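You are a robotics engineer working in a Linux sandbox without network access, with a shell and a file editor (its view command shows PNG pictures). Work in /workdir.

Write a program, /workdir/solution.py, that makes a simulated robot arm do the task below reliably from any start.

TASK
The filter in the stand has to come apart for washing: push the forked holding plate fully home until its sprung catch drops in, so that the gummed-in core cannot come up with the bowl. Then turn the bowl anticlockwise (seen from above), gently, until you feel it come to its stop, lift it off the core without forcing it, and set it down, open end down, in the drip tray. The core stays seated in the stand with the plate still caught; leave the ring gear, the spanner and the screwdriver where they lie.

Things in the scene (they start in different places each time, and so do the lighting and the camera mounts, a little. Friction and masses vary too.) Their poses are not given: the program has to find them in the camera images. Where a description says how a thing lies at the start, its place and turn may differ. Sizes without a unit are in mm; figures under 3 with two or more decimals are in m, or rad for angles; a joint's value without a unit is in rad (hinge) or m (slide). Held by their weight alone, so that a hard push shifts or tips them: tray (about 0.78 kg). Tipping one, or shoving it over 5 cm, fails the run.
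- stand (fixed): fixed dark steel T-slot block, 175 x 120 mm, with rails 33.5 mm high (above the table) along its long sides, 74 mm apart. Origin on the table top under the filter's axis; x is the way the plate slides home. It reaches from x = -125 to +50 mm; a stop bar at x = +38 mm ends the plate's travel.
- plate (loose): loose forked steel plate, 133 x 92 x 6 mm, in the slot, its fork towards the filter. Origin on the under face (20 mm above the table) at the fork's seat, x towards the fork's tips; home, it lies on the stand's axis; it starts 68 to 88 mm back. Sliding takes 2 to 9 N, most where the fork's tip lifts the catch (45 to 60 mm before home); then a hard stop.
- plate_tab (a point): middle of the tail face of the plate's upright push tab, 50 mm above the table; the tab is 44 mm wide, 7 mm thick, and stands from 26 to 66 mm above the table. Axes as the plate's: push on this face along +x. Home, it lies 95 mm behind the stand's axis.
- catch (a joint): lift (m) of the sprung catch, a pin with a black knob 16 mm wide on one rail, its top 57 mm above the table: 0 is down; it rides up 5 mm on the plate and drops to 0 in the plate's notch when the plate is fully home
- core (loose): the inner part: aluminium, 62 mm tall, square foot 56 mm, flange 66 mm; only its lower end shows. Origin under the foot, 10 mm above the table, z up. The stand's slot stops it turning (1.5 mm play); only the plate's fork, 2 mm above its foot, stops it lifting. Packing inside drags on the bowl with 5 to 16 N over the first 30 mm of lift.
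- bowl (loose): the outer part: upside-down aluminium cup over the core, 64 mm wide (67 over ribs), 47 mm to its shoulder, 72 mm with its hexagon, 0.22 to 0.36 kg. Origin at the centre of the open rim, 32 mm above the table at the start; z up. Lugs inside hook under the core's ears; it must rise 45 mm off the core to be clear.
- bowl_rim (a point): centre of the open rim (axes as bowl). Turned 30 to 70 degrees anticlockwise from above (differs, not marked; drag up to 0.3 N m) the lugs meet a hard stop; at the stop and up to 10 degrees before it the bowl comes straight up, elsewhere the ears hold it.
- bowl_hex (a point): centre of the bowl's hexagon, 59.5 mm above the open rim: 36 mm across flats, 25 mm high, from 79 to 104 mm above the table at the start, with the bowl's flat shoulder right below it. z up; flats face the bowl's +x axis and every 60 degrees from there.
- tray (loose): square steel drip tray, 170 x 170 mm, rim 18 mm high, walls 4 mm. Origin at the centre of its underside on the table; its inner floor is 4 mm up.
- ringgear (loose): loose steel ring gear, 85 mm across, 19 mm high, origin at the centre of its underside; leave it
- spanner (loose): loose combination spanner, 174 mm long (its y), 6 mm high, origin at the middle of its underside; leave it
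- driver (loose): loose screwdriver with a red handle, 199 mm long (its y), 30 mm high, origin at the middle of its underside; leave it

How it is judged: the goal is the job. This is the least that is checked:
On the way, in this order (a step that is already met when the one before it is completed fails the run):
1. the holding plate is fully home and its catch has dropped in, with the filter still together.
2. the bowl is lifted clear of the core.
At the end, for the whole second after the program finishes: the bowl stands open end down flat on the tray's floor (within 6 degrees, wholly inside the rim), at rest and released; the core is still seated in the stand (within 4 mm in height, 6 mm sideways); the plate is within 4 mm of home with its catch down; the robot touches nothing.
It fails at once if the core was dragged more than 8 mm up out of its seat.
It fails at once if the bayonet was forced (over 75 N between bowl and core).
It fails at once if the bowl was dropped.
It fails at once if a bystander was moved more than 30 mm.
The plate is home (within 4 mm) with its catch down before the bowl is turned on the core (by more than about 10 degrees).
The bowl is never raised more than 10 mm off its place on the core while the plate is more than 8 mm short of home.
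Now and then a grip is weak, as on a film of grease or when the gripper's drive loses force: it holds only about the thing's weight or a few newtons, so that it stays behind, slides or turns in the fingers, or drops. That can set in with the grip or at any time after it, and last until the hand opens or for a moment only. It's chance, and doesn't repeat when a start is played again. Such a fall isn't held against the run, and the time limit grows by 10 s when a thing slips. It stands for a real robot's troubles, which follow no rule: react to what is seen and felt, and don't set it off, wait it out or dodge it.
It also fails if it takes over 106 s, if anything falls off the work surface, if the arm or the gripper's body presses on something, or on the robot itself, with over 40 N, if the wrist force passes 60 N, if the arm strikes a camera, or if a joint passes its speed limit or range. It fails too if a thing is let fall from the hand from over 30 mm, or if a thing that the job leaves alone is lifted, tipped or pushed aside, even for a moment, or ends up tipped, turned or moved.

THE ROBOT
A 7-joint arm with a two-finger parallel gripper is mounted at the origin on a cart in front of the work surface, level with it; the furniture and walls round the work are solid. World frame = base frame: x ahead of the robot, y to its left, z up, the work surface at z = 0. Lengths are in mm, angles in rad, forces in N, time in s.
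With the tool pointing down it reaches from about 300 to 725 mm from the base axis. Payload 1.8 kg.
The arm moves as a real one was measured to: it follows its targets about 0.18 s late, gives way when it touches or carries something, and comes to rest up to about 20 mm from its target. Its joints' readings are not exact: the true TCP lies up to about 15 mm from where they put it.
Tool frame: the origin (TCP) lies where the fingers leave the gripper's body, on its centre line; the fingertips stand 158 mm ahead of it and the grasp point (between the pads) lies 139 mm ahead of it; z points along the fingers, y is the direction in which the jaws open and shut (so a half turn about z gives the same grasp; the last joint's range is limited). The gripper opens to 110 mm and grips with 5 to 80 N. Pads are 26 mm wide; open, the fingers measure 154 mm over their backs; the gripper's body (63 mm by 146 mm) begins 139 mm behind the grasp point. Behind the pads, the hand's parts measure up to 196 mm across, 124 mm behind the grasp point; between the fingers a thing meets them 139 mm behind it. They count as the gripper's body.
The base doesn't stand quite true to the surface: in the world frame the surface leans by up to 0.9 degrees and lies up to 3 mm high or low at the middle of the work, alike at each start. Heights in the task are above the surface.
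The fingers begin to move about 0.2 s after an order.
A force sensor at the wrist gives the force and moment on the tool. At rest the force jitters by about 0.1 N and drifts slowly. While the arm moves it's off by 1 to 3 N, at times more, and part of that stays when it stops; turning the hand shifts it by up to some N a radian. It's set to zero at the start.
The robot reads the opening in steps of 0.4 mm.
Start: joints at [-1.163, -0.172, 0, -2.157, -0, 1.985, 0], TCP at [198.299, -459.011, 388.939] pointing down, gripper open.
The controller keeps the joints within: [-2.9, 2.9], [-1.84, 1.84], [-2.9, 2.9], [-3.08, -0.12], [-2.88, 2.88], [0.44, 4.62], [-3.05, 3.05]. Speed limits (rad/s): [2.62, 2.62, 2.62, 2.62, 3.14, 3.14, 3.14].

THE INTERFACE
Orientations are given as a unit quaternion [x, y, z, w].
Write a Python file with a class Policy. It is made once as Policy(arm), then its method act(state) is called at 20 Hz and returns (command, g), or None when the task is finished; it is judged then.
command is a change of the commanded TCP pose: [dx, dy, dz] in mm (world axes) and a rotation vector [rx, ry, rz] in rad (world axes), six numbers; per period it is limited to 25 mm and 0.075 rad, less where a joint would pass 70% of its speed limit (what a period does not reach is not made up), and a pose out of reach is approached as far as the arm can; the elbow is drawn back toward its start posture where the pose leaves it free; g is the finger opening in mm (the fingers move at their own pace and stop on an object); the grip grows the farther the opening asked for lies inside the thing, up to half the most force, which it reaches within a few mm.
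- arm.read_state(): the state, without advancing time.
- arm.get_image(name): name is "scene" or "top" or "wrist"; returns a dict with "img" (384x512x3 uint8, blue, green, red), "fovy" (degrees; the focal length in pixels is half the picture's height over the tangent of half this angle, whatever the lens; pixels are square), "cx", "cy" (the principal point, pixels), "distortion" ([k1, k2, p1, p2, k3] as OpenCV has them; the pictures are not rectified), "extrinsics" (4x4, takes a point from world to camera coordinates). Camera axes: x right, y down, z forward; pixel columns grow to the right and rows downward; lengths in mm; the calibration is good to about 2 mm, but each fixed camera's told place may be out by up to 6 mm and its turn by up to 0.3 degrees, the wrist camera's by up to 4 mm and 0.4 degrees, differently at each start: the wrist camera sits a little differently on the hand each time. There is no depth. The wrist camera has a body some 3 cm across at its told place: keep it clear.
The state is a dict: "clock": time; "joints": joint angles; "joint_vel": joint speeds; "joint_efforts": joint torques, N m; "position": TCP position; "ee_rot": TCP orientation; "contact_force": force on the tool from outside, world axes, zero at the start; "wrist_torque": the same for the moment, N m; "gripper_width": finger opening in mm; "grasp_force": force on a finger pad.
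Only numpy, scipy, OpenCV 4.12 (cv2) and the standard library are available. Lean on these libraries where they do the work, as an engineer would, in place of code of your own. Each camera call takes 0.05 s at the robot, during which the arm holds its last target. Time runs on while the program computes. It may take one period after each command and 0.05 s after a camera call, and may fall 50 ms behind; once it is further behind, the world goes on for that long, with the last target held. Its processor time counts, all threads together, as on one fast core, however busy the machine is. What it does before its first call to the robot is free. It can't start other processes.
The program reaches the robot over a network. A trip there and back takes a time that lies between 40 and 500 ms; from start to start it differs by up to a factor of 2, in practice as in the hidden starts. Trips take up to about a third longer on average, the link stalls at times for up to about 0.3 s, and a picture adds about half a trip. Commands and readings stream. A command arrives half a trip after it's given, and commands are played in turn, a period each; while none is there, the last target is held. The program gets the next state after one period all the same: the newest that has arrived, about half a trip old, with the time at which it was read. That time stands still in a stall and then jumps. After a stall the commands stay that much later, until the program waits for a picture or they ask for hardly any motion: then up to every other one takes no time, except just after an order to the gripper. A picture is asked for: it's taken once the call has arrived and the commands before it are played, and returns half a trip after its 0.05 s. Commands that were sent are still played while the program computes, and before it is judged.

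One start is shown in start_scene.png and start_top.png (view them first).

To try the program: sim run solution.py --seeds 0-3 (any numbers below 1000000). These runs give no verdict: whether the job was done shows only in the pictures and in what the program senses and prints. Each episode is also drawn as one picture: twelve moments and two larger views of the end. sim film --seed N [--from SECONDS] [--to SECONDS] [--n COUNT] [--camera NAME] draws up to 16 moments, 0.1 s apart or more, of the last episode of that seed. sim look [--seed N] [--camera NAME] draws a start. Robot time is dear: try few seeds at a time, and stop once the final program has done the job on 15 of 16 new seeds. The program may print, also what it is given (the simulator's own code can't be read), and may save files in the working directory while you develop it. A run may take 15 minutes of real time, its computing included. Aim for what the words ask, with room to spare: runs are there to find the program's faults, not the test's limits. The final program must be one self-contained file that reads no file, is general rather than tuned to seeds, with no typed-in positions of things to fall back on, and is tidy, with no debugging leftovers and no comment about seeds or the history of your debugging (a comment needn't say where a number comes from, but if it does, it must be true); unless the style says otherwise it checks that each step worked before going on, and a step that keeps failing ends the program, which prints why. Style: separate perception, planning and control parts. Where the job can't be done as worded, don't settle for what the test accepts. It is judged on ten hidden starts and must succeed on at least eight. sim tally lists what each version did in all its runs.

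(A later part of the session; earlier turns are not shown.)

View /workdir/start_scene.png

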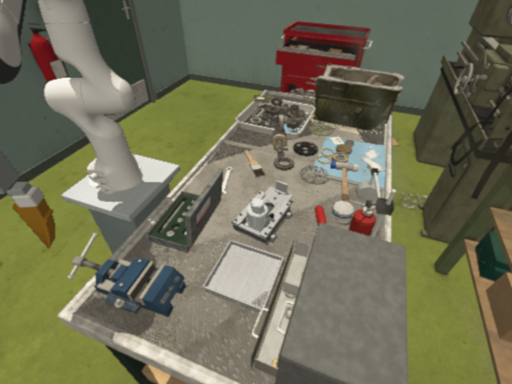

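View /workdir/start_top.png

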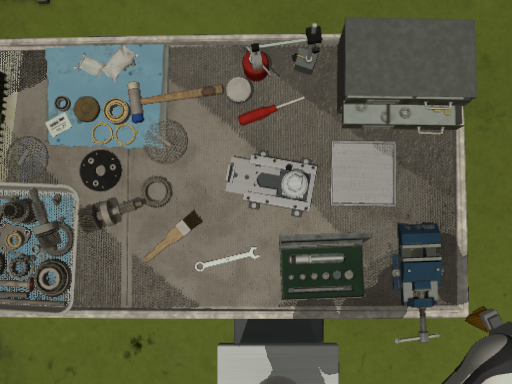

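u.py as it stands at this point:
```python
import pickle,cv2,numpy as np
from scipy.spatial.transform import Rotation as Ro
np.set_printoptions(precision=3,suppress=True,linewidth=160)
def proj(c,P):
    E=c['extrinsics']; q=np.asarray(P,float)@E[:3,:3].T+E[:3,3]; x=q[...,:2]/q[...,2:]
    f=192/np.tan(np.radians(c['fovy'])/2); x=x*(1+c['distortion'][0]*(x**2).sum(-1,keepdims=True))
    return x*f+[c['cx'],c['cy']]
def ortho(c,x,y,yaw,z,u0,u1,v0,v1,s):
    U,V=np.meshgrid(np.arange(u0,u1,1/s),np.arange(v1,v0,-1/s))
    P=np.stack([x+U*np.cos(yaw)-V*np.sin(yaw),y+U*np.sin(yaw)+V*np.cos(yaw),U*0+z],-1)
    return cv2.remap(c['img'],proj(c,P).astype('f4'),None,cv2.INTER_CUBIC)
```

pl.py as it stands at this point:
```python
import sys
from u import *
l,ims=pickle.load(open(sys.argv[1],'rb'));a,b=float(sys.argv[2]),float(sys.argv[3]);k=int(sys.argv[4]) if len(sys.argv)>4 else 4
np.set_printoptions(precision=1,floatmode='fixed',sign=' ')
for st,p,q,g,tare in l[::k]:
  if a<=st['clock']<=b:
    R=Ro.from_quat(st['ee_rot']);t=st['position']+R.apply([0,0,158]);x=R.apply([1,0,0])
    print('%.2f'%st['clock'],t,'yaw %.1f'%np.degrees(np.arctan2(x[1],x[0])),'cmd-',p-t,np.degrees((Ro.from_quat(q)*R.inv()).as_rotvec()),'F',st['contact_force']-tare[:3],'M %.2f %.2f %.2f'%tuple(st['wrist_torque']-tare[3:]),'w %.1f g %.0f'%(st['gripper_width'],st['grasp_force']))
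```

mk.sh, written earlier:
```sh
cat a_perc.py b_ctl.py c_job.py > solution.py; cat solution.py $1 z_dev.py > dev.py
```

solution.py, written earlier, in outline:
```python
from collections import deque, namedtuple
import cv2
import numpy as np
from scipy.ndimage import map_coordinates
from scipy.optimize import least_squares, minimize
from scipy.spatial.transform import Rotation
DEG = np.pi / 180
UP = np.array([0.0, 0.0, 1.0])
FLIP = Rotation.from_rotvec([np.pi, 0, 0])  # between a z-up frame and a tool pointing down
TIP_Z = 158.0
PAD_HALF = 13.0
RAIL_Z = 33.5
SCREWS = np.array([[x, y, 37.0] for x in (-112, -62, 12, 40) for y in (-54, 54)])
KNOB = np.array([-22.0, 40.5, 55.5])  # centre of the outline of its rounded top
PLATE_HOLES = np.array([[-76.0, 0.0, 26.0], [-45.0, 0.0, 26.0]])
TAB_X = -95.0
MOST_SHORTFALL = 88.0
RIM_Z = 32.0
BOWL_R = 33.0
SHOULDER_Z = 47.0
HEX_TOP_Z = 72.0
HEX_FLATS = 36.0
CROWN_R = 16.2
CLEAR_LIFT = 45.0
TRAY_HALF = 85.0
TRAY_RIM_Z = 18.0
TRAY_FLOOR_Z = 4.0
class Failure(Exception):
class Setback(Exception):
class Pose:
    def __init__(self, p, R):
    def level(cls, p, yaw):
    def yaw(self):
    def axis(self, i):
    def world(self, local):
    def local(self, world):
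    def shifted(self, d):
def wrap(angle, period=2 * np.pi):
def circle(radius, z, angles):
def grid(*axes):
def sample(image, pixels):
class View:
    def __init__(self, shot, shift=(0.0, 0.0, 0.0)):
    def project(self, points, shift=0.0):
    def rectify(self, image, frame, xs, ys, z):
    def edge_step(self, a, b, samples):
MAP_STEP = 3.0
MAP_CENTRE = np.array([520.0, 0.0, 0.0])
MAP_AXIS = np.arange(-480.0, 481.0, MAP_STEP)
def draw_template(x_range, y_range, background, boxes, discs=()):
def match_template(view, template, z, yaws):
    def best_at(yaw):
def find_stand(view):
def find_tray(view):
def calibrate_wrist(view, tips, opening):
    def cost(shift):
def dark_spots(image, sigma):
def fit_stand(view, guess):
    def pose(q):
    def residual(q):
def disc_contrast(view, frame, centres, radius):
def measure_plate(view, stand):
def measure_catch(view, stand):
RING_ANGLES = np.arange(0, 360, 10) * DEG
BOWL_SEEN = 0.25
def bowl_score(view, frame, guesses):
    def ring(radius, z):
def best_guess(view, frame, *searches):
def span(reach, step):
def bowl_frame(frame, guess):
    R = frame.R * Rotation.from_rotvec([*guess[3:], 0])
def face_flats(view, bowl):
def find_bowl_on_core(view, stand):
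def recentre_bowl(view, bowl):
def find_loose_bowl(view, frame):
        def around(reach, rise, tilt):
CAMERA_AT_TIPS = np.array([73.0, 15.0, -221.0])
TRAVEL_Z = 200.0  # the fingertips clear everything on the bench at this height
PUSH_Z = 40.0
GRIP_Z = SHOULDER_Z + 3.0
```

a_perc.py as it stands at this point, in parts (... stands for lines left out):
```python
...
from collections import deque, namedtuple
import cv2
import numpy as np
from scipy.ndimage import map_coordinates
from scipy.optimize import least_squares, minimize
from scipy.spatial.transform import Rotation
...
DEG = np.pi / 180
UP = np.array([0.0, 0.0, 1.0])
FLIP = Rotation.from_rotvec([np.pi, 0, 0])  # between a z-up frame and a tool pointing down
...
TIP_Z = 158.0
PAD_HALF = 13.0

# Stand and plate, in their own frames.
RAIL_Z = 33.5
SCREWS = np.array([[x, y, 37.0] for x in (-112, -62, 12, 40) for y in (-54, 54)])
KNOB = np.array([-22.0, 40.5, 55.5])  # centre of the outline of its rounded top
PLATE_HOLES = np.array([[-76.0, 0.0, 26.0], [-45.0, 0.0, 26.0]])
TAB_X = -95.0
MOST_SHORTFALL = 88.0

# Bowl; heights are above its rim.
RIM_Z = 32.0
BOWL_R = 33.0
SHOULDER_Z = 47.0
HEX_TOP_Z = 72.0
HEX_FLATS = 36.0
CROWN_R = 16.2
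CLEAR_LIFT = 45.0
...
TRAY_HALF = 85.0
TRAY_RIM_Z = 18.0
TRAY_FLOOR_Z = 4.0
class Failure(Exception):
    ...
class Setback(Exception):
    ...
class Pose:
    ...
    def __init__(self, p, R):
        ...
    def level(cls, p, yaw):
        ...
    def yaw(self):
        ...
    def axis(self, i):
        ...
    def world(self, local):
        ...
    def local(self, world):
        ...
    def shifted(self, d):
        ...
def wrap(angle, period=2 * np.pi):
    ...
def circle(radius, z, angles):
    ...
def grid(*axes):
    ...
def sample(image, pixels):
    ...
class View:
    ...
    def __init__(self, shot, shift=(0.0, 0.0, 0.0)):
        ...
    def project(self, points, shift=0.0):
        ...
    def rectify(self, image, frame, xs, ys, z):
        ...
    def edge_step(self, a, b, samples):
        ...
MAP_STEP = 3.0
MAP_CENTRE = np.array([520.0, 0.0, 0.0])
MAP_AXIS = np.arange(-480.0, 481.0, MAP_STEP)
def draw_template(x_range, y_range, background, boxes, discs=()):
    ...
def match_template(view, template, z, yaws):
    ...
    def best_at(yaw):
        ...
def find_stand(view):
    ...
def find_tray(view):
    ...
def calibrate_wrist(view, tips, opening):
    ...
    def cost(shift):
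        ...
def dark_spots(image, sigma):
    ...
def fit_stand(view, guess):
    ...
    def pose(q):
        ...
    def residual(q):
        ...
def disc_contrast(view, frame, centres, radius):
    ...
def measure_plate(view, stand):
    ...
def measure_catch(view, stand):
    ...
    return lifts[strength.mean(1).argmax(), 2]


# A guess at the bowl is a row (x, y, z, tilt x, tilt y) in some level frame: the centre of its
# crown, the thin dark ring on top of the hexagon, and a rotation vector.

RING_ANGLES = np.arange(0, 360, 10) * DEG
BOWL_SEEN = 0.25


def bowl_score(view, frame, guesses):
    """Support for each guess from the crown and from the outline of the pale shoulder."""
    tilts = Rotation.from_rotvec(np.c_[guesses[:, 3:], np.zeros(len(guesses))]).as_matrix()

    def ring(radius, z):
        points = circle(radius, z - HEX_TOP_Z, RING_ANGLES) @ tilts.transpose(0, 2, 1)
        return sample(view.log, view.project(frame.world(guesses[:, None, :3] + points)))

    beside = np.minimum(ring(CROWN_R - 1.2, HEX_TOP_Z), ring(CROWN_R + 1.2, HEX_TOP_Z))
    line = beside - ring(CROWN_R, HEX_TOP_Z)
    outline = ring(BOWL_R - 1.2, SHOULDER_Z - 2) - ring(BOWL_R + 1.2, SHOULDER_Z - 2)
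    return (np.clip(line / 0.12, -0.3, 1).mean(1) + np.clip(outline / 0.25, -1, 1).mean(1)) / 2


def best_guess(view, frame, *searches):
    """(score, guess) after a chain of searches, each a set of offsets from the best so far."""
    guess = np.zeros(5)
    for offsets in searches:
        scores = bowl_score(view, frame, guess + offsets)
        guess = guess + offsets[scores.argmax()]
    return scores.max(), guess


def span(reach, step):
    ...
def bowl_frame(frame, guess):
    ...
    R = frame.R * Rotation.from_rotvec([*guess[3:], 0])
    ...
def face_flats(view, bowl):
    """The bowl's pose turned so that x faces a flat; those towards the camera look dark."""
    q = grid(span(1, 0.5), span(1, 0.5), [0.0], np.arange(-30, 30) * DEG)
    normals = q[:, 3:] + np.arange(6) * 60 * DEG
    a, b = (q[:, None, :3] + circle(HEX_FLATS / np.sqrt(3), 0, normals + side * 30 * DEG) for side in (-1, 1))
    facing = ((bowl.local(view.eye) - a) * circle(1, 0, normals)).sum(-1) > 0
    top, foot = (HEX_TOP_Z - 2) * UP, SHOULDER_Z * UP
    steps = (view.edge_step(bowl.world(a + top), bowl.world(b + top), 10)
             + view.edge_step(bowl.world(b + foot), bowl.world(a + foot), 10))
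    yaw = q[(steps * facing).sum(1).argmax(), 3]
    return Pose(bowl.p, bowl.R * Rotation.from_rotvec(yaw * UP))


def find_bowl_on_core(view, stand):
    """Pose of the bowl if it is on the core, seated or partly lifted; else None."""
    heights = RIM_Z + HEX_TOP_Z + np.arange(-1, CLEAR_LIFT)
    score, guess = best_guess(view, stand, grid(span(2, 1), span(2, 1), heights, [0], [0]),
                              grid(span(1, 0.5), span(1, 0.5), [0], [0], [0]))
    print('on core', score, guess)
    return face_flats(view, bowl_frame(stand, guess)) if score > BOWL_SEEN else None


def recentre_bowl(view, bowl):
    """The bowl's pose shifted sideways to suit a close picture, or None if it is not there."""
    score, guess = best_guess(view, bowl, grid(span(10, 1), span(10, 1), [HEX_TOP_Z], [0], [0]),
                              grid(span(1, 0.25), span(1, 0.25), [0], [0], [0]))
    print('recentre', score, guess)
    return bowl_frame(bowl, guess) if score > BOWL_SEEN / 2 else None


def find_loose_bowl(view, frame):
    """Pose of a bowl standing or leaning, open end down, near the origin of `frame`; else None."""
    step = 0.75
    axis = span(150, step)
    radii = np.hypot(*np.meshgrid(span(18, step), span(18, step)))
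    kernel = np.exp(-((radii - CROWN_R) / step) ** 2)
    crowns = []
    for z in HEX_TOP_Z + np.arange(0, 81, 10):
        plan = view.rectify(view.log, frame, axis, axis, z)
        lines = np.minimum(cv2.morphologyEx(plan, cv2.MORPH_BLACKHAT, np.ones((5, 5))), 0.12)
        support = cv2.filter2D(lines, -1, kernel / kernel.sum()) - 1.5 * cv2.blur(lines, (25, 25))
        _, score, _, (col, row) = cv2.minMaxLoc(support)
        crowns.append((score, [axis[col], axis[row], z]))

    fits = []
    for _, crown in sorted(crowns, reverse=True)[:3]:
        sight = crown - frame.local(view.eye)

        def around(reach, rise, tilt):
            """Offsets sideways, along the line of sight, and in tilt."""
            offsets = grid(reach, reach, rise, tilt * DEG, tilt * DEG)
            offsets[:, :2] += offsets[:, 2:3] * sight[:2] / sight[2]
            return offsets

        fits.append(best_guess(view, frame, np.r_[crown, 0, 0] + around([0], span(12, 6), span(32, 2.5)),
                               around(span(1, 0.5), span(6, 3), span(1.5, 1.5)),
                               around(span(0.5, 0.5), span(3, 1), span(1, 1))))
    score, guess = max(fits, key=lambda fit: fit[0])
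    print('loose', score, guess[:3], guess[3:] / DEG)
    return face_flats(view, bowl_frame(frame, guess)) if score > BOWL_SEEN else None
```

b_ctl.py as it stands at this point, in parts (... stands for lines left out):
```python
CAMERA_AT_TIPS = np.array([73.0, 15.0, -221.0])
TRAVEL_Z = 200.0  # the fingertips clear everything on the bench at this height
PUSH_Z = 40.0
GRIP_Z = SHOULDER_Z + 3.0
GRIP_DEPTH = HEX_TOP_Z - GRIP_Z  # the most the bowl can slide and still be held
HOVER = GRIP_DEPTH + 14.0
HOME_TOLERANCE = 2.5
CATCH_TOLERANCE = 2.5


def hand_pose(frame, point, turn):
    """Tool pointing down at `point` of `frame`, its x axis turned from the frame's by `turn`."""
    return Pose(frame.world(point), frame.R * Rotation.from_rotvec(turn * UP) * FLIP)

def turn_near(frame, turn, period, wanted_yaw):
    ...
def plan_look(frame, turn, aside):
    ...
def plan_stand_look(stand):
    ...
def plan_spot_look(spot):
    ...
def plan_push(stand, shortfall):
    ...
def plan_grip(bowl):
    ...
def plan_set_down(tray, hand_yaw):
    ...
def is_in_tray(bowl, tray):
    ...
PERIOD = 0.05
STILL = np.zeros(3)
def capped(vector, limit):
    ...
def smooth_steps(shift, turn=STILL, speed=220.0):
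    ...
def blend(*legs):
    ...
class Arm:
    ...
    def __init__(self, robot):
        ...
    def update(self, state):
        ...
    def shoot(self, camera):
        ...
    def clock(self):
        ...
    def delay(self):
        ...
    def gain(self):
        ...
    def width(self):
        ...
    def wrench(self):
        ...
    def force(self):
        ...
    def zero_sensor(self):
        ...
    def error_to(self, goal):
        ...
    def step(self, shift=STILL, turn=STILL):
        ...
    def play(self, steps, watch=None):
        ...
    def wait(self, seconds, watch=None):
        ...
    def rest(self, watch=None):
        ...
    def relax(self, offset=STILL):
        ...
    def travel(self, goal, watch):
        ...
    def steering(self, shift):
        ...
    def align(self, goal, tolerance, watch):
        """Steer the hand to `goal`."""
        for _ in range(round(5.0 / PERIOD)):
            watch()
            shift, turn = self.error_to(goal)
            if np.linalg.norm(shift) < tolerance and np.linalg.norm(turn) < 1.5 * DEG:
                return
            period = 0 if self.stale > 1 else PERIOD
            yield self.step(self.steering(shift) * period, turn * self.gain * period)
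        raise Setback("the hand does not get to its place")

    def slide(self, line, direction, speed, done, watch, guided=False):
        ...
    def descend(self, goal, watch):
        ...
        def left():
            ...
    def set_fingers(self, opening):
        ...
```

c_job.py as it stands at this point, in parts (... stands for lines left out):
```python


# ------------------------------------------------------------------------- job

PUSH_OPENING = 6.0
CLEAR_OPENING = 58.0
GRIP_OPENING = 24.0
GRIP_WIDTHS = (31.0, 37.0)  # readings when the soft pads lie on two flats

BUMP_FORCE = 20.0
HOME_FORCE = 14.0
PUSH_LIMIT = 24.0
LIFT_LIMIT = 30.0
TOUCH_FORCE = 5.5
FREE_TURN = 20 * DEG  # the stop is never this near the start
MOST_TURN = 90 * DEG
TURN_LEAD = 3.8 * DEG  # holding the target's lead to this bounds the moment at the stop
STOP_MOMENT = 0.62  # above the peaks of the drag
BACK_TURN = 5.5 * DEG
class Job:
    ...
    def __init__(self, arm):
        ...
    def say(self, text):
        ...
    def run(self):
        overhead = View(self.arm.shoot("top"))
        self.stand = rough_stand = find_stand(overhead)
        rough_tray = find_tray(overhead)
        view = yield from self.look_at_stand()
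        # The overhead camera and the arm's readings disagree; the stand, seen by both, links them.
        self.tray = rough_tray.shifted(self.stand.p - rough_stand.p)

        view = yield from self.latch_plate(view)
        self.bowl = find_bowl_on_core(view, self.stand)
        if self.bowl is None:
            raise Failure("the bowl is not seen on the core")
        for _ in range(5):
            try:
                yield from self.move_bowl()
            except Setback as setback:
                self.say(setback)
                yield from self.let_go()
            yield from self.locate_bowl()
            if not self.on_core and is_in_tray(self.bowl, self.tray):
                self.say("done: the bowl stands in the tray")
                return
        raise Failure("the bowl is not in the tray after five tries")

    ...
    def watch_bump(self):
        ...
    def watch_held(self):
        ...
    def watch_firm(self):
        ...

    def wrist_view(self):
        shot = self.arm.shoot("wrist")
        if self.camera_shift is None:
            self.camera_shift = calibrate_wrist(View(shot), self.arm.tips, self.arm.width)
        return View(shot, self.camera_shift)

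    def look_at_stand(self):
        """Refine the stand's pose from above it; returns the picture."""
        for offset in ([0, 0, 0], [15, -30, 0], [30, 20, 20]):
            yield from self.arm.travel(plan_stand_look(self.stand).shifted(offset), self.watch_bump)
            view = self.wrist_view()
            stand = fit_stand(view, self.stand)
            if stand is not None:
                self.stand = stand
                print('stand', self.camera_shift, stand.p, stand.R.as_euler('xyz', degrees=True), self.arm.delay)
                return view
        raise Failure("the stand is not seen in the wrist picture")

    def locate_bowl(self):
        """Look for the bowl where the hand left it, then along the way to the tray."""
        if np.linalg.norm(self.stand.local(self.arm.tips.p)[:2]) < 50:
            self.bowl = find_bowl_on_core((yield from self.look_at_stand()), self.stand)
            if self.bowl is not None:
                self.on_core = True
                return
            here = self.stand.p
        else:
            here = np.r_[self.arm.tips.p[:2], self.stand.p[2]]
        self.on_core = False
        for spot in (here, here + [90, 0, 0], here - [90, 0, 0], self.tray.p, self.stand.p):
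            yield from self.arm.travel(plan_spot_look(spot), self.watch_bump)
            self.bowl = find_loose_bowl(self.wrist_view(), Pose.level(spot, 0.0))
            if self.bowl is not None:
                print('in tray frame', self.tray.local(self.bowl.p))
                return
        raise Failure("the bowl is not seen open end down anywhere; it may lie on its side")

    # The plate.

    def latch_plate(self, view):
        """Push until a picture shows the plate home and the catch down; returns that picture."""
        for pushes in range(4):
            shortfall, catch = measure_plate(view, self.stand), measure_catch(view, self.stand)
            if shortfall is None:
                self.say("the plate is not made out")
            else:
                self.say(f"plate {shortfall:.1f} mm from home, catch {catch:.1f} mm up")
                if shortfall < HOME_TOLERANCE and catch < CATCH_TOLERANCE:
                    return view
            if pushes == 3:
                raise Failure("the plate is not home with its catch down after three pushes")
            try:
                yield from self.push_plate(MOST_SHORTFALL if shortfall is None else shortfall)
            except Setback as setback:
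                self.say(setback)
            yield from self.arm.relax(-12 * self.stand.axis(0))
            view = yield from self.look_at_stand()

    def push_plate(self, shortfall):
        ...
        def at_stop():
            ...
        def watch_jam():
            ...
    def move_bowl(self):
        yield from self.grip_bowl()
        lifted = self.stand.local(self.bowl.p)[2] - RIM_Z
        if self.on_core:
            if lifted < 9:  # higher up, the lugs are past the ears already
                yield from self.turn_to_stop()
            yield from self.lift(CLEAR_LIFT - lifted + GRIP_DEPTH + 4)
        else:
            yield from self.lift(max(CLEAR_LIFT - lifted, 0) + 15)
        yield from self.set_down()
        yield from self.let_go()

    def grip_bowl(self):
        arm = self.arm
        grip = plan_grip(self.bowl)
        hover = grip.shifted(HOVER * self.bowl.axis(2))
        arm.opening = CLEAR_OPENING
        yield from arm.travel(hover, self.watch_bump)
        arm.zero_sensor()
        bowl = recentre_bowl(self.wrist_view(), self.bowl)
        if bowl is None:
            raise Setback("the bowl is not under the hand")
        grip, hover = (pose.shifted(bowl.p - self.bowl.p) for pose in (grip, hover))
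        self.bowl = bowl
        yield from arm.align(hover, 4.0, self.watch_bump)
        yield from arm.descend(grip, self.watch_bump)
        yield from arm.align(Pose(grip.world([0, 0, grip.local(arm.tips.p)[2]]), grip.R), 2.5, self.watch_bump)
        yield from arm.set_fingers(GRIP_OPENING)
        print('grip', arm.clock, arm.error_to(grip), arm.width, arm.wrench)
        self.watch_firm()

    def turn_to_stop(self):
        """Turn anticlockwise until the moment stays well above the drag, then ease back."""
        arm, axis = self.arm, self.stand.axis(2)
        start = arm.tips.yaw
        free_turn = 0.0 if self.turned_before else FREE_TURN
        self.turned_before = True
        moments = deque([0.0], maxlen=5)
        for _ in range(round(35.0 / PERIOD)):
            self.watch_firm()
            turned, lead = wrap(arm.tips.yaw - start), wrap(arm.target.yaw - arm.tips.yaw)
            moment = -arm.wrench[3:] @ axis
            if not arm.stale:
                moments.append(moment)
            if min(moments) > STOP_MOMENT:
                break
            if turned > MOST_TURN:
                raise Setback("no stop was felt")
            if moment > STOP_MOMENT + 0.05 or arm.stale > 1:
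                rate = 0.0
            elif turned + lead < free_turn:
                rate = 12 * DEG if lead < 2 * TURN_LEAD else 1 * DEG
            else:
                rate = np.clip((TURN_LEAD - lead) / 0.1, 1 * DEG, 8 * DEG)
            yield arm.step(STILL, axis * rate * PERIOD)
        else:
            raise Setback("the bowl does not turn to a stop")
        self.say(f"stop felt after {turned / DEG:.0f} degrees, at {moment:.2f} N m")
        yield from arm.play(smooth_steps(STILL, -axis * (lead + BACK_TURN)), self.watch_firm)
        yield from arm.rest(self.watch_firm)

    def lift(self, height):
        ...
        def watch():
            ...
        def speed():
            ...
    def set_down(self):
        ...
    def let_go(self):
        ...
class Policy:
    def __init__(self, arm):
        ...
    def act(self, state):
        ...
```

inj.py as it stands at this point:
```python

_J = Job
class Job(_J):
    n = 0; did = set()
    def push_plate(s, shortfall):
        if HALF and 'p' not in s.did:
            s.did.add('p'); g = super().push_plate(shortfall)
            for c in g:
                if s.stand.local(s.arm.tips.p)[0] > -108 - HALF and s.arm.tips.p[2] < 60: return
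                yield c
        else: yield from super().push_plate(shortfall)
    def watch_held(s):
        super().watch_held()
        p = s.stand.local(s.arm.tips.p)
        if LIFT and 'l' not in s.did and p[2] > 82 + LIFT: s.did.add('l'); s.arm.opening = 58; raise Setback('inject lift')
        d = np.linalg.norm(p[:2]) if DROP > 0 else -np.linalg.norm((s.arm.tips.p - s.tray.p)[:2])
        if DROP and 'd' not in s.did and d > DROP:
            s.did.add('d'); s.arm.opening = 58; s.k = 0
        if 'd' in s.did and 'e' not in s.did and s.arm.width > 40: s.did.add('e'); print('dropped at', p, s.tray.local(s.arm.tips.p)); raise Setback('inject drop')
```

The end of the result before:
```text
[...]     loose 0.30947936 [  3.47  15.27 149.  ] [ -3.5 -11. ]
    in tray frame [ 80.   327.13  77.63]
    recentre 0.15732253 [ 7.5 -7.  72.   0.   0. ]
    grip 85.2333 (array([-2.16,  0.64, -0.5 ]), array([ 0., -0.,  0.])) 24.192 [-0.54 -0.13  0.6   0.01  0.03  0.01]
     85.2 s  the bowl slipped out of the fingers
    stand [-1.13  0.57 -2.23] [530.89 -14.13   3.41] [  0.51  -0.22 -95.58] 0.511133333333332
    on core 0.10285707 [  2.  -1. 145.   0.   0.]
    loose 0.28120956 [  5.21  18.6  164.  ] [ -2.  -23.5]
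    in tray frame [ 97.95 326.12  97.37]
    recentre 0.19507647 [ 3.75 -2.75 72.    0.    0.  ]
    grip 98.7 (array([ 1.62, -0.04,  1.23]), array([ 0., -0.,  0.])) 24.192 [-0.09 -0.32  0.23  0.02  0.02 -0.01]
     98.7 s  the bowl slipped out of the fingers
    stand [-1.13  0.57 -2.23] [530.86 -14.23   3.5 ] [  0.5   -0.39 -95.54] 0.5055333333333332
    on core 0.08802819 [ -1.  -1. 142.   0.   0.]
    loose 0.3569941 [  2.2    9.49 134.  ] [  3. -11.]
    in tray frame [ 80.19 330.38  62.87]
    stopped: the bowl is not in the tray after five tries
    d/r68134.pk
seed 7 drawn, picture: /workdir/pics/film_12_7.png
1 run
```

```bash
cd /workdir; sim film --seed 7 --from 42.2 --to 44.5 --n 16 --camera wrist;  python3 -c "
from u import *
i=pickle.load(open('d/r68134.pk','rb'))[1]
cv2.imwrite('m.png',np.hstack([c['img'] for n,c,s in i[4:7]]))"; ls -t pics | head -1
```

View /workdir/m.png

```text
picture: /workdir/pics/part_0_7.png
part_0_7.png
```

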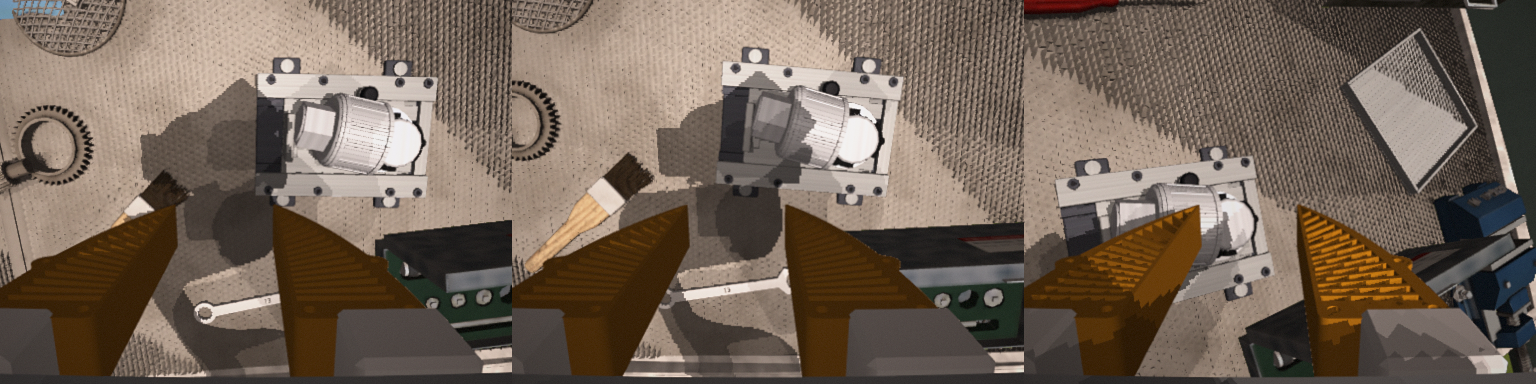

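```bash
cd /workdir; cat > t6.py <<'E'
import pickle,sys,io,contextlib
import solution as S
from solution import *
S.BOWL_SEEN=0
np.set_printoptions(precision=2,suppress=True,linewidth=160)
def tips(st): R=Rotation.from_quat(st['ee_rot']);return Pose(st['position']+R.apply([0,0,158]),R)
def feats(tag,v,p):
    with contextlib.redirect_stdout(io.StringIO()): bowl=find_loose_bowl(v,Pose.level(p,0))
    ring=lambda r,z: sample(v.log,v.project(bowl.world(circle(r,z,RING_ANGLES))))
    line=np.minimum(ring(15,72),ring(17.4,72))-ring(16.2,72); out=ring(31.8,45)-ring(34.2,45)
    rough=np.r_[np.abs(ring(5,72)-ring(8,72)),np.abs(ring(10,72)-ring(13,72))]; r2=np.abs(ring(24,47)-ring(26.5,47))
    n=np.arange(6)*60*DEG;a,b=(circle(20.78,0,n+s*30*DEG) for s in(-1,1));f=((bowl.local(v.eye)-a)*circle(1,0,n)).sum(-1)>0
    t=v.edge_step(bowl.world(a+70*UP),bowl.world(b+70*UP),10)[f];ft=v.edge_step(bowl.world(b+47*UP),bowl.world(a+47*UP),10)[f]
    print(tag,'sc %.2f'%bowl_score(v,bowl,np.array([[0,0,72.,0,0]]))[0],'line %.2f %.2f'%(np.clip(line/.12,-.3,1).mean(),(line>.01).mean()),'out %.2f'%np.clip(out/.25,-1,1).mean(),'rough %.3f %.3f'%(np.median(rough),np.median(r2)),'hex',t,ft,bowl.p-p)
for f in sys.argv[1:]:
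    l,ims=pickle.load(open(f,'rb'));print(f)
    g=find_stand(View(ims[0][1]));tr=find_tray(View(ims[0][1]));n,c,st=ims[1];sh=calibrate_wrist(View(c),tips(st),st['gripper_width'])
    v=View(c,sh);s=fit_stand(v,g);feats('T on ',v,s.p);feats('T on ',View(ims[2][1],sh),s.p);feats('F clu',v,s.p+[0,250,0])
    v=View(ims[-1][1],sh);feats('F bar',v,s.p+[0,60,0]);feats('T fin',v,tr.p)
E
python3 t6.py d/r89879.pk d/r1553.pk d/r91162.pk d/r93883.pk d/r92670.pk d/r61747.pk d/r68134.pk
```

```text
d/r89879.pk
T on  sc 0.72 line 0.66 0.92 out 0.77 rough 0.009 0.015 hex [0.24 0.32 0.22] [0.27 0.09 0.1 ] [-0.19 -1.74 27.01]
T on  sc 0.64 line 0.63 0.89 out 0.64 rough 0.008 0.034 hex [0.24 0.26 0.13] [ 0.24  0.08 -0.06] [-1.06 -1.84 27.  ]
F clu sc 0.16 line 0.07 0.31 out 0.25 rough 0.046 0.075 hex [0.01 0.01 0.01] [-0.02 -0.03 -0.  ] [-82.25  56.03  75.85]
F bar sc 0.22 line 0.09 0.33 out 0.35 rough 0.007 0.211 hex [0.08 0.27] [-0.14 -0.31] [ -8.65 -63.4   74.57]
T fin sc 0.64 line 0.79 0.97 out 0.49 rough 0.007 0.022 hex [0.24 0.23] [0.26 0.08] [ 14.72 -19.14   1.01]
d/r1553.pk
T on  sc 0.60 line 0.53 0.89 out 0.68 rough 0.012 0.012 hex [ 0.24  0.2  -0.01] [0.23 0.19 0.09] [-1.65  1.16 29.04]
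T on  sc 0.61 line 0.46 0.89 out 0.77 rough 0.014 0.016 hex [0.25 0.2 ] [0.23 0.17] [-0.89  1.39 30.05]
F clu sc 0.43 line 0.56 0.67 out 0.31 rough 0.013 0.044 hex [ 0.05 -0.02] [-0.01 -0.  ] [114.6    7.09  83.83]
F bar sc 0.26 line 0.25 0.36 out 0.28 rough 0.008 0.044 hex [-0.05 -0.02] [-0.11  0.06] [  12.61 -131.95   81.55]
T fin sc 0.68 line 0.69 1.00 out 0.66 rough 0.007 0.018 hex [0.21 0.18 0.01] [0.27 0.19 0.04] [  6.85 -19.36   1.01]
d/r91162.pk
T on  sc 0.66 line 0.66 0.81 out 0.66 rough 0.006 0.004 hex [0.25 0.28] [0.28 0.32] [-0.53 -1.34 29.01]
T on  sc 0.62 line 0.65 0.89 out 0.59 rough 0.006 0.006 hex [0.3  0.31] [0.31 0.34] [-0.04 -1.67 28.01]
F clu sc 0.15 line 0.10 0.39 out 0.20 rough 0.018 0.048 hex [ 0.01  0.01 -0.02] [-0.01 -0.02  0.03] [-162.42   39.58   43.4 ]
F bar sc 0.17 line 0.15 0.31 out 0.19 rough 0.012 0.033 hex [-0.11 -0.17 -0.1 ] [ 0.12 -0.01 -0.11] [ -14.21 -106.3    72.68]
T fin sc 0.32 line 0.46 0.81 out 0.19 rough 0.002 0.006 hex [0.03 0.27 0.24] [-0.01  0.08  0.31] [  5.31 -10.87   2.01]
d/r93883.pk
T on  sc 0.80 line 0.80 1.00 out 0.79 rough 0.002 0.003 hex [0.26 0.31 0.15] [0.33 0.31 0.08] [ 0.12 -2.57 26.01]
T on  sc 0.75 line 0.72 1.00 out 0.78 rough 0.003 0.003 hex [0.28 0.32 0.  ] [0.31 0.35 0.15] [ 0.01  1.14 31.05]
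F clu sc 0.32 line 0.27 0.53 out 0.37 rough 0.024 0.050 hex [-0.04 -0.01 -0.07] [0.1  0.02 0.01] [-20.55  40.88  85.43]
F bar sc 0.25 line 0.16 0.33 out 0.35 rough 0.003 0.184 hex [ 0.06 -0.07 -0.15] [ 0.16 -0.14 -0.07] [   4.94 -102.63   82.79]
T fin sc 0.59 line 0.72 1.00 out 0.46 rough 0.001 0.003 hex [0.28 0.31 0.  ] [0.33 0.32 0.07] [ 15.87 -18.87   0.01]
d/r92670.pk
T on  sc 0.76 line 0.75 1.00 out 0.77 rough 0.002 0.005 hex [0.35 0.5  0.32] [0.3  0.23 0.3 ] [ 0.33 -2.89 27.03]
T on  sc 0.63 line 0.62 0.94 out 0.64 rough 0.001 0.003 hex [0.35 0.42 0.2 ] [0.27 0.27 0.29] [-0.12 -0.4  29.01]
F clu sc 0.07 line -0.08 0.11 out 0.21 rough 0.028 0.020 hex [ 0.3   0.01 -0.01] [0.   0.01 0.  ] [-124.89 -143.     37.8 ]
F bar sc 0.22 line -0.02 0.19 out 0.47 rough 0.033 0.097 hex [ 0.05  0.33 -0.25] [0.02 0.38 0.2 ] [ -4.55 -77.78  96.42]
T fin sc 0.52 line 0.69 1.00 out 0.36 rough 0.001 0.003 hex [0.31 0.39 0.01] [0.25 0.29 0.07] [ 10.38 -17.13   0.01]
d/r61747.pk
T on  sc 0.83 line 0.89 1.00 out 0.77 rough 0.003 0.006 hex [0.36 0.42] [0.33 0.24] [-0.03 -2.57 27.01]
T on  sc 0.75 line 0.80 0.97 out 0.69 rough 0.003 0.007 hex [0.32 0.35] [0.29 0.26] [-1.5  -1.56 27.01]
F clu sc 0.22 line 0.28 0.44 out 0.15 rough 0.008 0.018 hex [-0.09 -0.02 -0.15] [ 0.02 -0.    0.  ] [  35.   -140.08   36.71]
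F bar sc 0.22 line 0.15 0.31 out 0.30 rough 0.006 0.447 hex [0.01 0.22] [-0.09 -0.09] [-13.77 -63.95  61.15]
T fin sc 0.72 line 0.83 1.00 out 0.60 rough 0.002 0.005 hex [0.31 0.34 0.03] [0.35 0.36 0.02] [  7.95 -13.39  -1.99]
d/r68134.pk
T on  sc 0.83 line 0.81 1.00 out 0.85 rough 0.002 0.003 hex [0.39 0.42 0.  ] [0.26 0.36 0.18] [-1.54 -1.65 27.01]
T on  sc 0.79 line 0.75 0.97 out 0.82 rough 0.002 0.003 hex [0.36 0.4 ] [0.3  0.37] [-0.12  0.51 30.01]
F clu sc 0.09 line 0.07 0.36 out 0.10 rough 0.035 0.037 hex [0.01 0.04] [-0.06  0.03] [-79.3   -0.7   32.28]
F bar sc 0.36 line 0.31 0.53 out 0.42 rough 0.005 0.070 hex [ 0.12 -0.    0.14] [0.22 0.01 0.  ] [ 15.1  -46.26  62.19]
T fin sc 0.07 line -0.10 0.11 out 0.24 rough 0.059 0.063 hex [-0.04  0.01  0.23] [-0.01  0.02  0.16] [-138.98   40.89   50.08]
```

```bash
cd /workdir; python3 - <<'E'
s=open('a_perc.py').read()
def rep(a,b):
    global s
    assert a in s,a
    s=s.replace(a,b)
rep("MOST_SHORTFALL = 88.0\n","")
rep("BOWL_SEEN = 0.25","BOWL_SEEN = 0.23")
rep('''def bowl_score(view, frame, guesses):
    """Support for each guess from the crown and from the outline of the pale shoulder."""''','''def bowl_cues(view, frame, guesses):
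    """Round each guess: the darkness of the crown, and the step at the pale shoulder's outline."""''')
rep('''    return (np.clip(line / 0.12, -0.3, 1).mean(1) + np.clip(outline / 0.25, -1, 1).mean(1)) / 2
''','''    return line, outline
''')
rep('''        scores = bowl_score(view, frame, guess + offsets)
''','''        line, outline = bowl_cues(view, frame, guess + offsets)
        scores = (np.clip(line / 0.12, -0.3, 1) + np.clip(outline / 0.25, -1, 1)).mean(1) / 2
''')
rep('''"""The bowl's pose turned so that x faces a flat; those towards the camera look dark."""''','''"""The bowl's pose turned so that x faces a flat, and how dark the flats in sight look."""''')
rep('''    yaw = q[(steps * facing).sum(1).argmax(), 3]
    return Pose(bowl.p, bowl.R * Rotation.from_rotvec(yaw * UP))''','''    scores = (steps * facing).sum(1)
    return Pose(bowl.p, bowl.R * Rotation.from_rotvec(q[scores.argmax(), 3] * UP)), scores.max()''')
rep("face_flats(view, bowl_frame(stand, guess)) if","face_flats(view, bowl_frame(stand, guess))[0] if")
rep("to suit a close picture, or None if it is not there.","to suit a close picture, if that shows it well enough.")
rep("if score > BOWL_SEEN / 2 else None","if score > BOWL_SEEN else bowl")
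rep('''    score, guess = max(fits, key=lambda fit: fit[0])
    print('loose', score, guess[:3], guess[3:] / DEG)
    return face_flats(view, bowl_frame(frame, guess)) if score > BOWL_SEEN else None
''','''
    # Other round things score too, but lack an unbroken crown above dark flats.
    for score, guess in sorted(fits, key=lambda fit: -fit[0]):
        line, _ = bowl_cues(view, frame, guess[None])
        bowl, flats = face_flats(view, bowl_frame(frame, guess))
        print('loose', score, guess[:3], guess[3:] / DEG, (line > 0.01).mean(), flats)
        if score > BOWL_SEEN and (line > 0.01).mean() > 0.72 and flats > 0.2:
            return bowl
    return None
''')
rep("around(span(0.5, 0.5), span(3, 1), span(1, 1))))\n\n\n","around(span(0.5, 0.5), span(3, 1), span(1, 1))))\n\n") if "span(1, 1))))\n\n\n" in s else None
open('a_perc.py','w').write(s)

s=open('b_ctl.py').read()
rep("round(5.0 / PERIOD)","round(12 * self.delay / PERIOD)")
open('b_ctl.py','w').write(s)

s=open('c_job.py').read()
rep("round(35.0 / PERIOD)","round(45.0 / PERIOD)")
rep("lifted < 9:","lifted < 6:")
rep('''        view = yield from self.look_at_stand()
        # The''','''        shortfall, catch = yield from self.inspect_filter()
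        # The''')
rep('''        view = yield from self.latch_plate(view)
        self.bowl = find_bowl_on_core(view, self.stand)
        if self.bowl is None:
            raise Failure("the bowl is not seen on the core")
''','''        yield from self.latch_plate(shortfall, catch)
''')
a=s.index("    def look_at_stand");b=s.index("    def locate_bowl")
s=s[:a]+'''    def look_at_stand(self, offset=STILL):
        """Refine the stand's pose and look for the bowl on its core; the picture, or None."""
        yield from self.arm.travel(plan_stand_look(self.stand).shifted(offset), self.watch_bump)
        view = self.wrist_view()
        stand = fit_stand(view, self.stand)
        if stand is None:
            self.bowl = None
            return None
        self.stand = stand
        print('stand', self.camera_shift, stand.p, stand.R.as_euler('xyz', degrees=True), self.arm.delay)
        self.bowl = find_bowl_on_core(view, stand)
        return view

    def inspect_filter(self):
        """With the filter together: how far the plate is from home, and the lift of the catch."""
        for offset in LOOK_OFFSETS:
            view = yield from self.look_at_stand(offset)
            shortfall = measure_plate(view, self.stand) if self.bowl else None
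            if shortfall is not None:
                catch = measure_catch(view, self.stand)
                self.say(f"plate {shortfall:.1f} mm from home, catch {catch:.1f} mm up")
                return shortfall, catch
        raise Failure("the stand, the plate and the bowl are not all seen in the wrist picture")

'''+s[b:]
rep('''            self.bowl = find_bowl_on_core((yield from self.look_at_stand()), self.stand)
''','''            yield from self.look_at_stand()
''')
a=s.index("    def latch_plate");b=s.index("    def push_plate")
s=s[:a]+'''    def latch_plate(self, shortfall, catch):
        """Push until a picture shows the plate home and the catch down."""
        for _ in range(3):
            try:
                yield from self.push_plate(shortfall)
            except Setback as setback:
                self.say(setback)
            yield from self.arm.relax(-12 * self.stand.axis(0))
            shortfall, catch = yield from self.inspect_filter()
            if shortfall < HOME_TOLERANCE and catch < CATCH_TOLERANCE:
                return
        raise Failure("the plate is not home with its catch down after three pushes")

'''+s[b:]
rep("def latch_plate(self, shortfall, catch)","def latch_plate(self, shortfall)")
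rep("self.latch_plate(shortfall, catch)","self.latch_plate(shortfall)")
rep("        shortfall, catch = yield from self.inspect_filter()\n        # The","        shortfall, _ = yield from self.inspect_filter()\n        # The")
rep('''        if bowl is None:
            raise Setback("the bowl is not under the hand")
''','')
rep("PUSH_OPENING = 6.0","LOOK_OFFSETS = ([0, 0, 0], [10, -35, 0], [20, 20, 20])\n\nPUSH_OPENING = 6.0")
open('c_job.py','w').write(s)
s=open('b_ctl.py').read()
rep("CATCH_TOLERANCE = 2.5","CATCH_TOLERANCE = 2.0")
open('b_ctl.py','w').write(s)
E
t(){ (echo "HALF,LIFT,DROP=$2"; cat inj.py) > i.py; sh mk.sh i.py; sim run dev.py --seeds $1; }; t 11 0,0,16; t 14 0,0,16
```

```text
seed 11: ran (84.53 s, 3.0 s of it while the program computed)
  peaks (forces smoothed over 0.04 s; joint_speed as a share of its limit): {'wrist_N': 17.63, 'joint_speed': 0.45}
  printed:
    stand [1.01 2.75 1.6 ] [ 534.64 -109.53    3.81] [   0.6    -0.89 -102.58] 0.46666666666666656
    on core 0.5436531 [  1.    0.5 105.    0.    0. ]
    holes [0.65 0.71]
      4.5 s  plate 85.5 mm from home, catch -1.0 mm up
    stand [1.01 2.75 1.6 ] [ 535.   -109.07    3.63] [   0.81   -0.69 -102.56] 0.43886666666666796
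    on core 0.52441096 [  0.   1. 106.   0.   0.]
    holes [0.6  0.66]
     20.5 s  plate -0.5 mm from home, catch -2.5 mm up
    recentre 0.3588862 [-1.25 -1.25 72.    0.    0.  ]
    grip 26.3917 (array([-0.32,  0.13, -0.12]), array([ 0.,  0., -0.])) 35.532000000000004 [-0.38 -0.53  1.03 -0.01  0.03 -0.01]
     26.4 s  the grip on the hexagon is not firm
    stand [1.01 2.75 1.6 ] [ 534.9  -109.09    3.42] [   0.59   -0.74 -102.57] 0.43886666666666796
    on core 0.52365804 [  2.   0. 103.   0.   0.]
    recentre 0.42509663 [-3.   -0.75 72.    0.    0.  ]
    grip 37.575 (array([-0.28, -0.14,  2.11]), array([ 0.,  0., -0.])) 34.776 [-0.01  0.05  0.81  0.05  0.06 -0.  ]
     40.6 s  the grip on the hexagon is not firm
    stand [1.01 2.75 1.6 ] [ 534.97 -109.18    3.66] [   0.67   -0.81 -102.55] 0.43886666666666796
    on core 0.5629633 [  0.   1. 106.   0.   0.]
    recentre 0.34209198 [-1. -2. 72.  0.  0.]
    grip 51.2583 (array([-1.04, -0.78, -0.12]), array([0., 0., 0.])) 32.886 [-0.09  0.32  1.16  0.1   0.04 -0.02]
     61.6 s  stop felt after 43 degrees, at 0.77 N m
     65.8 s  bowl lifted clear
    dropped at [104.79  59.17 168.67] [-51.23 144.76 170.66]
     67.0 s  inject drop
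    loose 0.2874522 [-18.22 101.63 150.  ] [31. 27.] 0.3055555555555556 0.571842289770576
    loose 0.25400618 [-18.75 102.   152.  ] [-16.   -0.5] 0.3333333333333333 0.2255624475140801
    loose 0.21531036 [-22.84 104.53 121.  ] [ 9.5 19. ] 0.3611111111111111 0.08891346405968512
    loose 0.29917827 [-83.28  99.1  165.  ] [-7.  2.] 0.4166666666666667 -0.07726665733493845
    loose 0.26562995 [-93.91 103.82 131.  ] [30.5 27.5] 0.25 0.26508703475878737
    loose 0.16415933 [-37.3  149.51 144.  ] [-14.5   1.5] 0.2222222222222222 0.059308512197664684
    loose 0.3227385 [ 41.99 101.88 170.  ] [-6.  20.5] 0.4444444444444444 0.009015082689317028
    loose 0.24568857 [ 43.27 100.57 150.  ] [-7. 16.] 0.3611111111111111 0.12192089392125438
    loose 0.24330674 [ 43.3  100.71 150.  ] [-7.5 14. ] 0.3333333333333333 0.007612200088140619
    loose 0.20422187 [ 46.03 148.28 122.  ] [4.  1.5] 0.3333333333333333 0.12623781251711103
    loose 0.19165805 [ 49.02 145.25 108.  ] [33.5  3. ] 0.25 0.12252226665830056
    loose 0.19045618 [ 47.58 148.42 114.  ] [ 24.  -10.5] 0.3333333333333333 0.1029557475250977
    loose 0.22578883 [  9.74  26.43 170.  ] [-28.5  33. ] 0.3055555555555556 1.0141820538097892
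    loose 0.17156947 [  7.85  19.16 137.  ] [-28.5  -8.5] 0.3055555555555556 0.5573881899415148
    loose 0.121071495 [-149.5 -149.5  102. ] [-33.  -20.5] 0.2222222222222222 -0.017408743704323423
    stopped: the bowl is not seen open end down anywhere; it may lie on its side
    d/r81115.pk
seed 11 drawn, picture: /workdir/pics/film_13_11.png
1 run
seed 14: ran (82.88 s, 2.99 s of it while the program computed)
  peaks (forces smoothed over 0.04 s; joint_speed as a share of its limit): {'wrist_N': 19.75, 'joint_speed': 0.45}
  printed:
    stand [ 0.58  1.53 -1.65] [590.35  44.78   2.47] [  1.39  -1.3  -79.7 ] 0.4778
    on core 0.45148027 [  1.    0.5 106.    0.    0. ]
    holes [0.41 0.52]
      5.0 s  plate 85.0 mm from home, catch 1.8 mm up
    stand [ 0.58  1.53 -1.65] [590.23  45.24   2.64] [  0.99  -1.44 -79.7 ] 0.5222666666666667
    on core 0.47255075 [  3.    0.5 105.    0.    0. ]
    holes [0.54 0.6 ]
     21.7 s  plate -0.5 mm from home, catch 2.5 mm up
    stand [ 0.58  1.53 -1.65] [590.28  44.98   2.16] [  0.98  -1.3  -79.82] 0.5472333333333337
    on core 0.44992197 [  2.   0. 105.   0.   0.]
    holes [0.54 0.59]
     35.4 s  plate -0.5 mm from home, catch 1.5 mm up
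    recentre 0.26837793 [-1.75 -1.   72.    0.    0.  ]
    grip 42.9667 (array([ 0.89, -0.62,  0.64]), array([-0.,  0.,  0.])) 34.02 [-1.72 -0.01  2.84 -0.07  0.49  0.01]
     58.4 s  stop felt after 64 degrees, at 0.75 N m
     62.9 s  bowl lifted clear
    dropped at [135.55 -20.24 170.88] [142.56  56.35 173.22]
     64.2 s  inject drop
    loose 0.23785561 [ -2.01 119.64  92.  ] [19.5  4.5] 0.16666666666666666 -0.01233075923745537
    loose 0.22160016 [  3.63 115.75 148.  ] [-18.5 -11. ] 0.3055555555555556 0.05723504595832314
    loose 0.18482432 [  4.59 116.87 162.  ] [14.5 14.5] 0.3611111111111111 0.46915436537080724
    loose 0.2964947 [-73.26 119.4  142.  ] [ 8.5 12. ] 0.4166666666666667 0.24494507260129805
    loose 0.26504457 [-79.72 120.97 128.  ] [10.5  4. ] 0.3611111111111111 0.6368562289205735
    loose 0.23541434 [113.66 151.27  86.  ] [ 11.  -33.5] 0.2777777777777778 0.04477066651468053
    loose 0.17661801 [ 64.52 115.27 170.  ] [-9.5  6.5] 0.3611111111111111 -0.07802940344267953
    loose 0.1676755 [-144.32 -163.5   114.  ] [-30.    2.5] 0.3055555555555556 0.2275870229638114
    loose 0.13322543 [ 66.98 120.52 136.  ] [ 14.5 -17. ] 0.3055555555555556 0.41281446075081757
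    loose 0.23251963 [ -15.75 -140.17  116.  ] [-4.5  7. ] 0.3611111111111111 0.16152279566318992
    loose 0.23157734 [  -6.96 -105.34  163.  ] [9.5 5.5] 0.3888888888888889 0.25941051538717635
    loose 0.22415859 [ -12.23 -123.7   138.  ] [ 3.  -9.5] 0.3611111111111111 0.28496266016194816
    loose 0.1702179 [ 116.56 -141.99   84.  ] [-19.5  18. ] 0.1111111111111111 0.13406107781385063
    loose 0.15308857 [  6.93  24.17 159.  ] [  3. -28.] 0.25 0.11548816830278393
    loose 0.1520305 [  5.63  22.06 150.  ] [-9.5 -8.5] 0.3055555555555556 0.1522346934876183
    stopped: the bowl is not seen open end down anywhere; it may lie on its side
    d/r2503.pk
seed 14 drawn, picture: /workdir/pics/film_14_14.png
1 run
```

```bash
cd /workdir; python3 -c "
from u import *
o=[]
for f in('d/r81115.pk','d/r2503.pk'):
    i=pickle.load(open(f,'rb'))[1]
    o.append(np.hstack([i[k][1]['img'] for k in(2,-6,-5,-2)]))
cv2.imwrite('m.png',np.vstack(o))"; python3 pl.py d/r81115.pk 37 41 3 | cut -c1-38,100-
```

View /workdir/m.png

```text
37.08 [ 532.1 -107.2   82.2] yaw -48.50.02 0.04 0.00 w 57.8 g 0
37.23 [ 532.9 -106.9   82.4] yaw -48.5-1.12 0.78 0.05 w 33.6 g 41
37.38 [ 532.8 -106.9   82.3] yaw -48.50.04 0.22 0.01 w 33.3 g 40
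37.53 [ 532.8 -106.9   82.3] yaw -48.50.04 0.06 -0.00 w 34.8 g 16
37.67 [ 532.8 -106.9   82.3] yaw -48.50.03 0.05 -0.00 w 34.8 g 16
37.83 [ 532.8 -106.9   82.3] yaw -48.5-0.04 0.08 -0.00 w 34.8 g 16
37.98 [ 532.9 -106.8   82.3] yaw -48.5-0.28 0.11 -0.02 w 34.8 g 16
38.11 [ 532.9 -106.7   82.3] yaw -47.8-0.17 0.07 -0.05 w 34.8 g 16
38.27 [ 533.0 -106.3   82.3] yaw -46.0-0.07 -0.01 -0.06 w 34.8 g 16
38.42 [ 533.4 -105.8   82.3] yaw -44.3-0.09 0.03 -0.09 w 34.8 g 16
38.55 [ 533.4 -105.8   82.3] yaw -42.80.05 0.02 -0.13 w 34.8 g 16
38.73 [ 533.4 -105.8   82.3] yaw -40.80.04 0.02 -0.18 w 34.8 g 16
38.88 [ 533.4 -105.8   82.3] yaw -39.00.04 0.01 -0.19 w 35.2 g 16
39.02 [ 533.4 -105.8   82.3] yaw -37.40.06 -0.00 -0.19 w 35.2 g 16
39.18 [ 533.4 -105.8   82.3] yaw -35.40.07 -0.02 -0.18 w 35.5 g 16
39.33 [ 533.4 -105.8   82.3] yaw -33.60.08 -0.00 -0.18 w 35.9 g 16
39.43 [ 533.4 -105.8   82.3] yaw -32.40.09 0.01 -0.15 w 35.9 g 16
39.62 [ 533.4 -105.9   82.3] yaw -30.00.12 -0.00 -0.13 w 36.3 g 16
39.75 [ 533.4 -105.8   82.3] yaw -29.30.07 0.02 -0.12 w 36.3 g 16
39.93 [ 533.4 -105.9   82.3] yaw -28.70.08 0.03 -0.14 w 36.7 g 16
40.07 [ 533.4 -105.9   82.3] yaw -27.70.10 0.04 -0.15 w 36.7 g 16
40.23 [ 533.4 -105.9   82.3] yaw -26.70.08 0.02 -0.10 w 36.7 g 16
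40.38 [ 533.4 -105.9   82.3] yaw -25.80.09 0.02 -0.13 w 36.7 g 16
40.51 [ 533.4 -105.9   82.3] yaw -25.00.08 0.00 -0.10 w 36.7 g 16
40.67 [ 533.4 -105.9   82.3] yaw -23.90.08 0.03 -0.11 w 37.0 g 16
40.83 [ 533.4 -105.9   82.3] yaw -22.90.10 0.03 -0.08 w 37.0 g 16
40.98 [ 533.4 -105.9   82.3] yaw -22.70.06 0.04 -0.09 w 37.0 g 16
```

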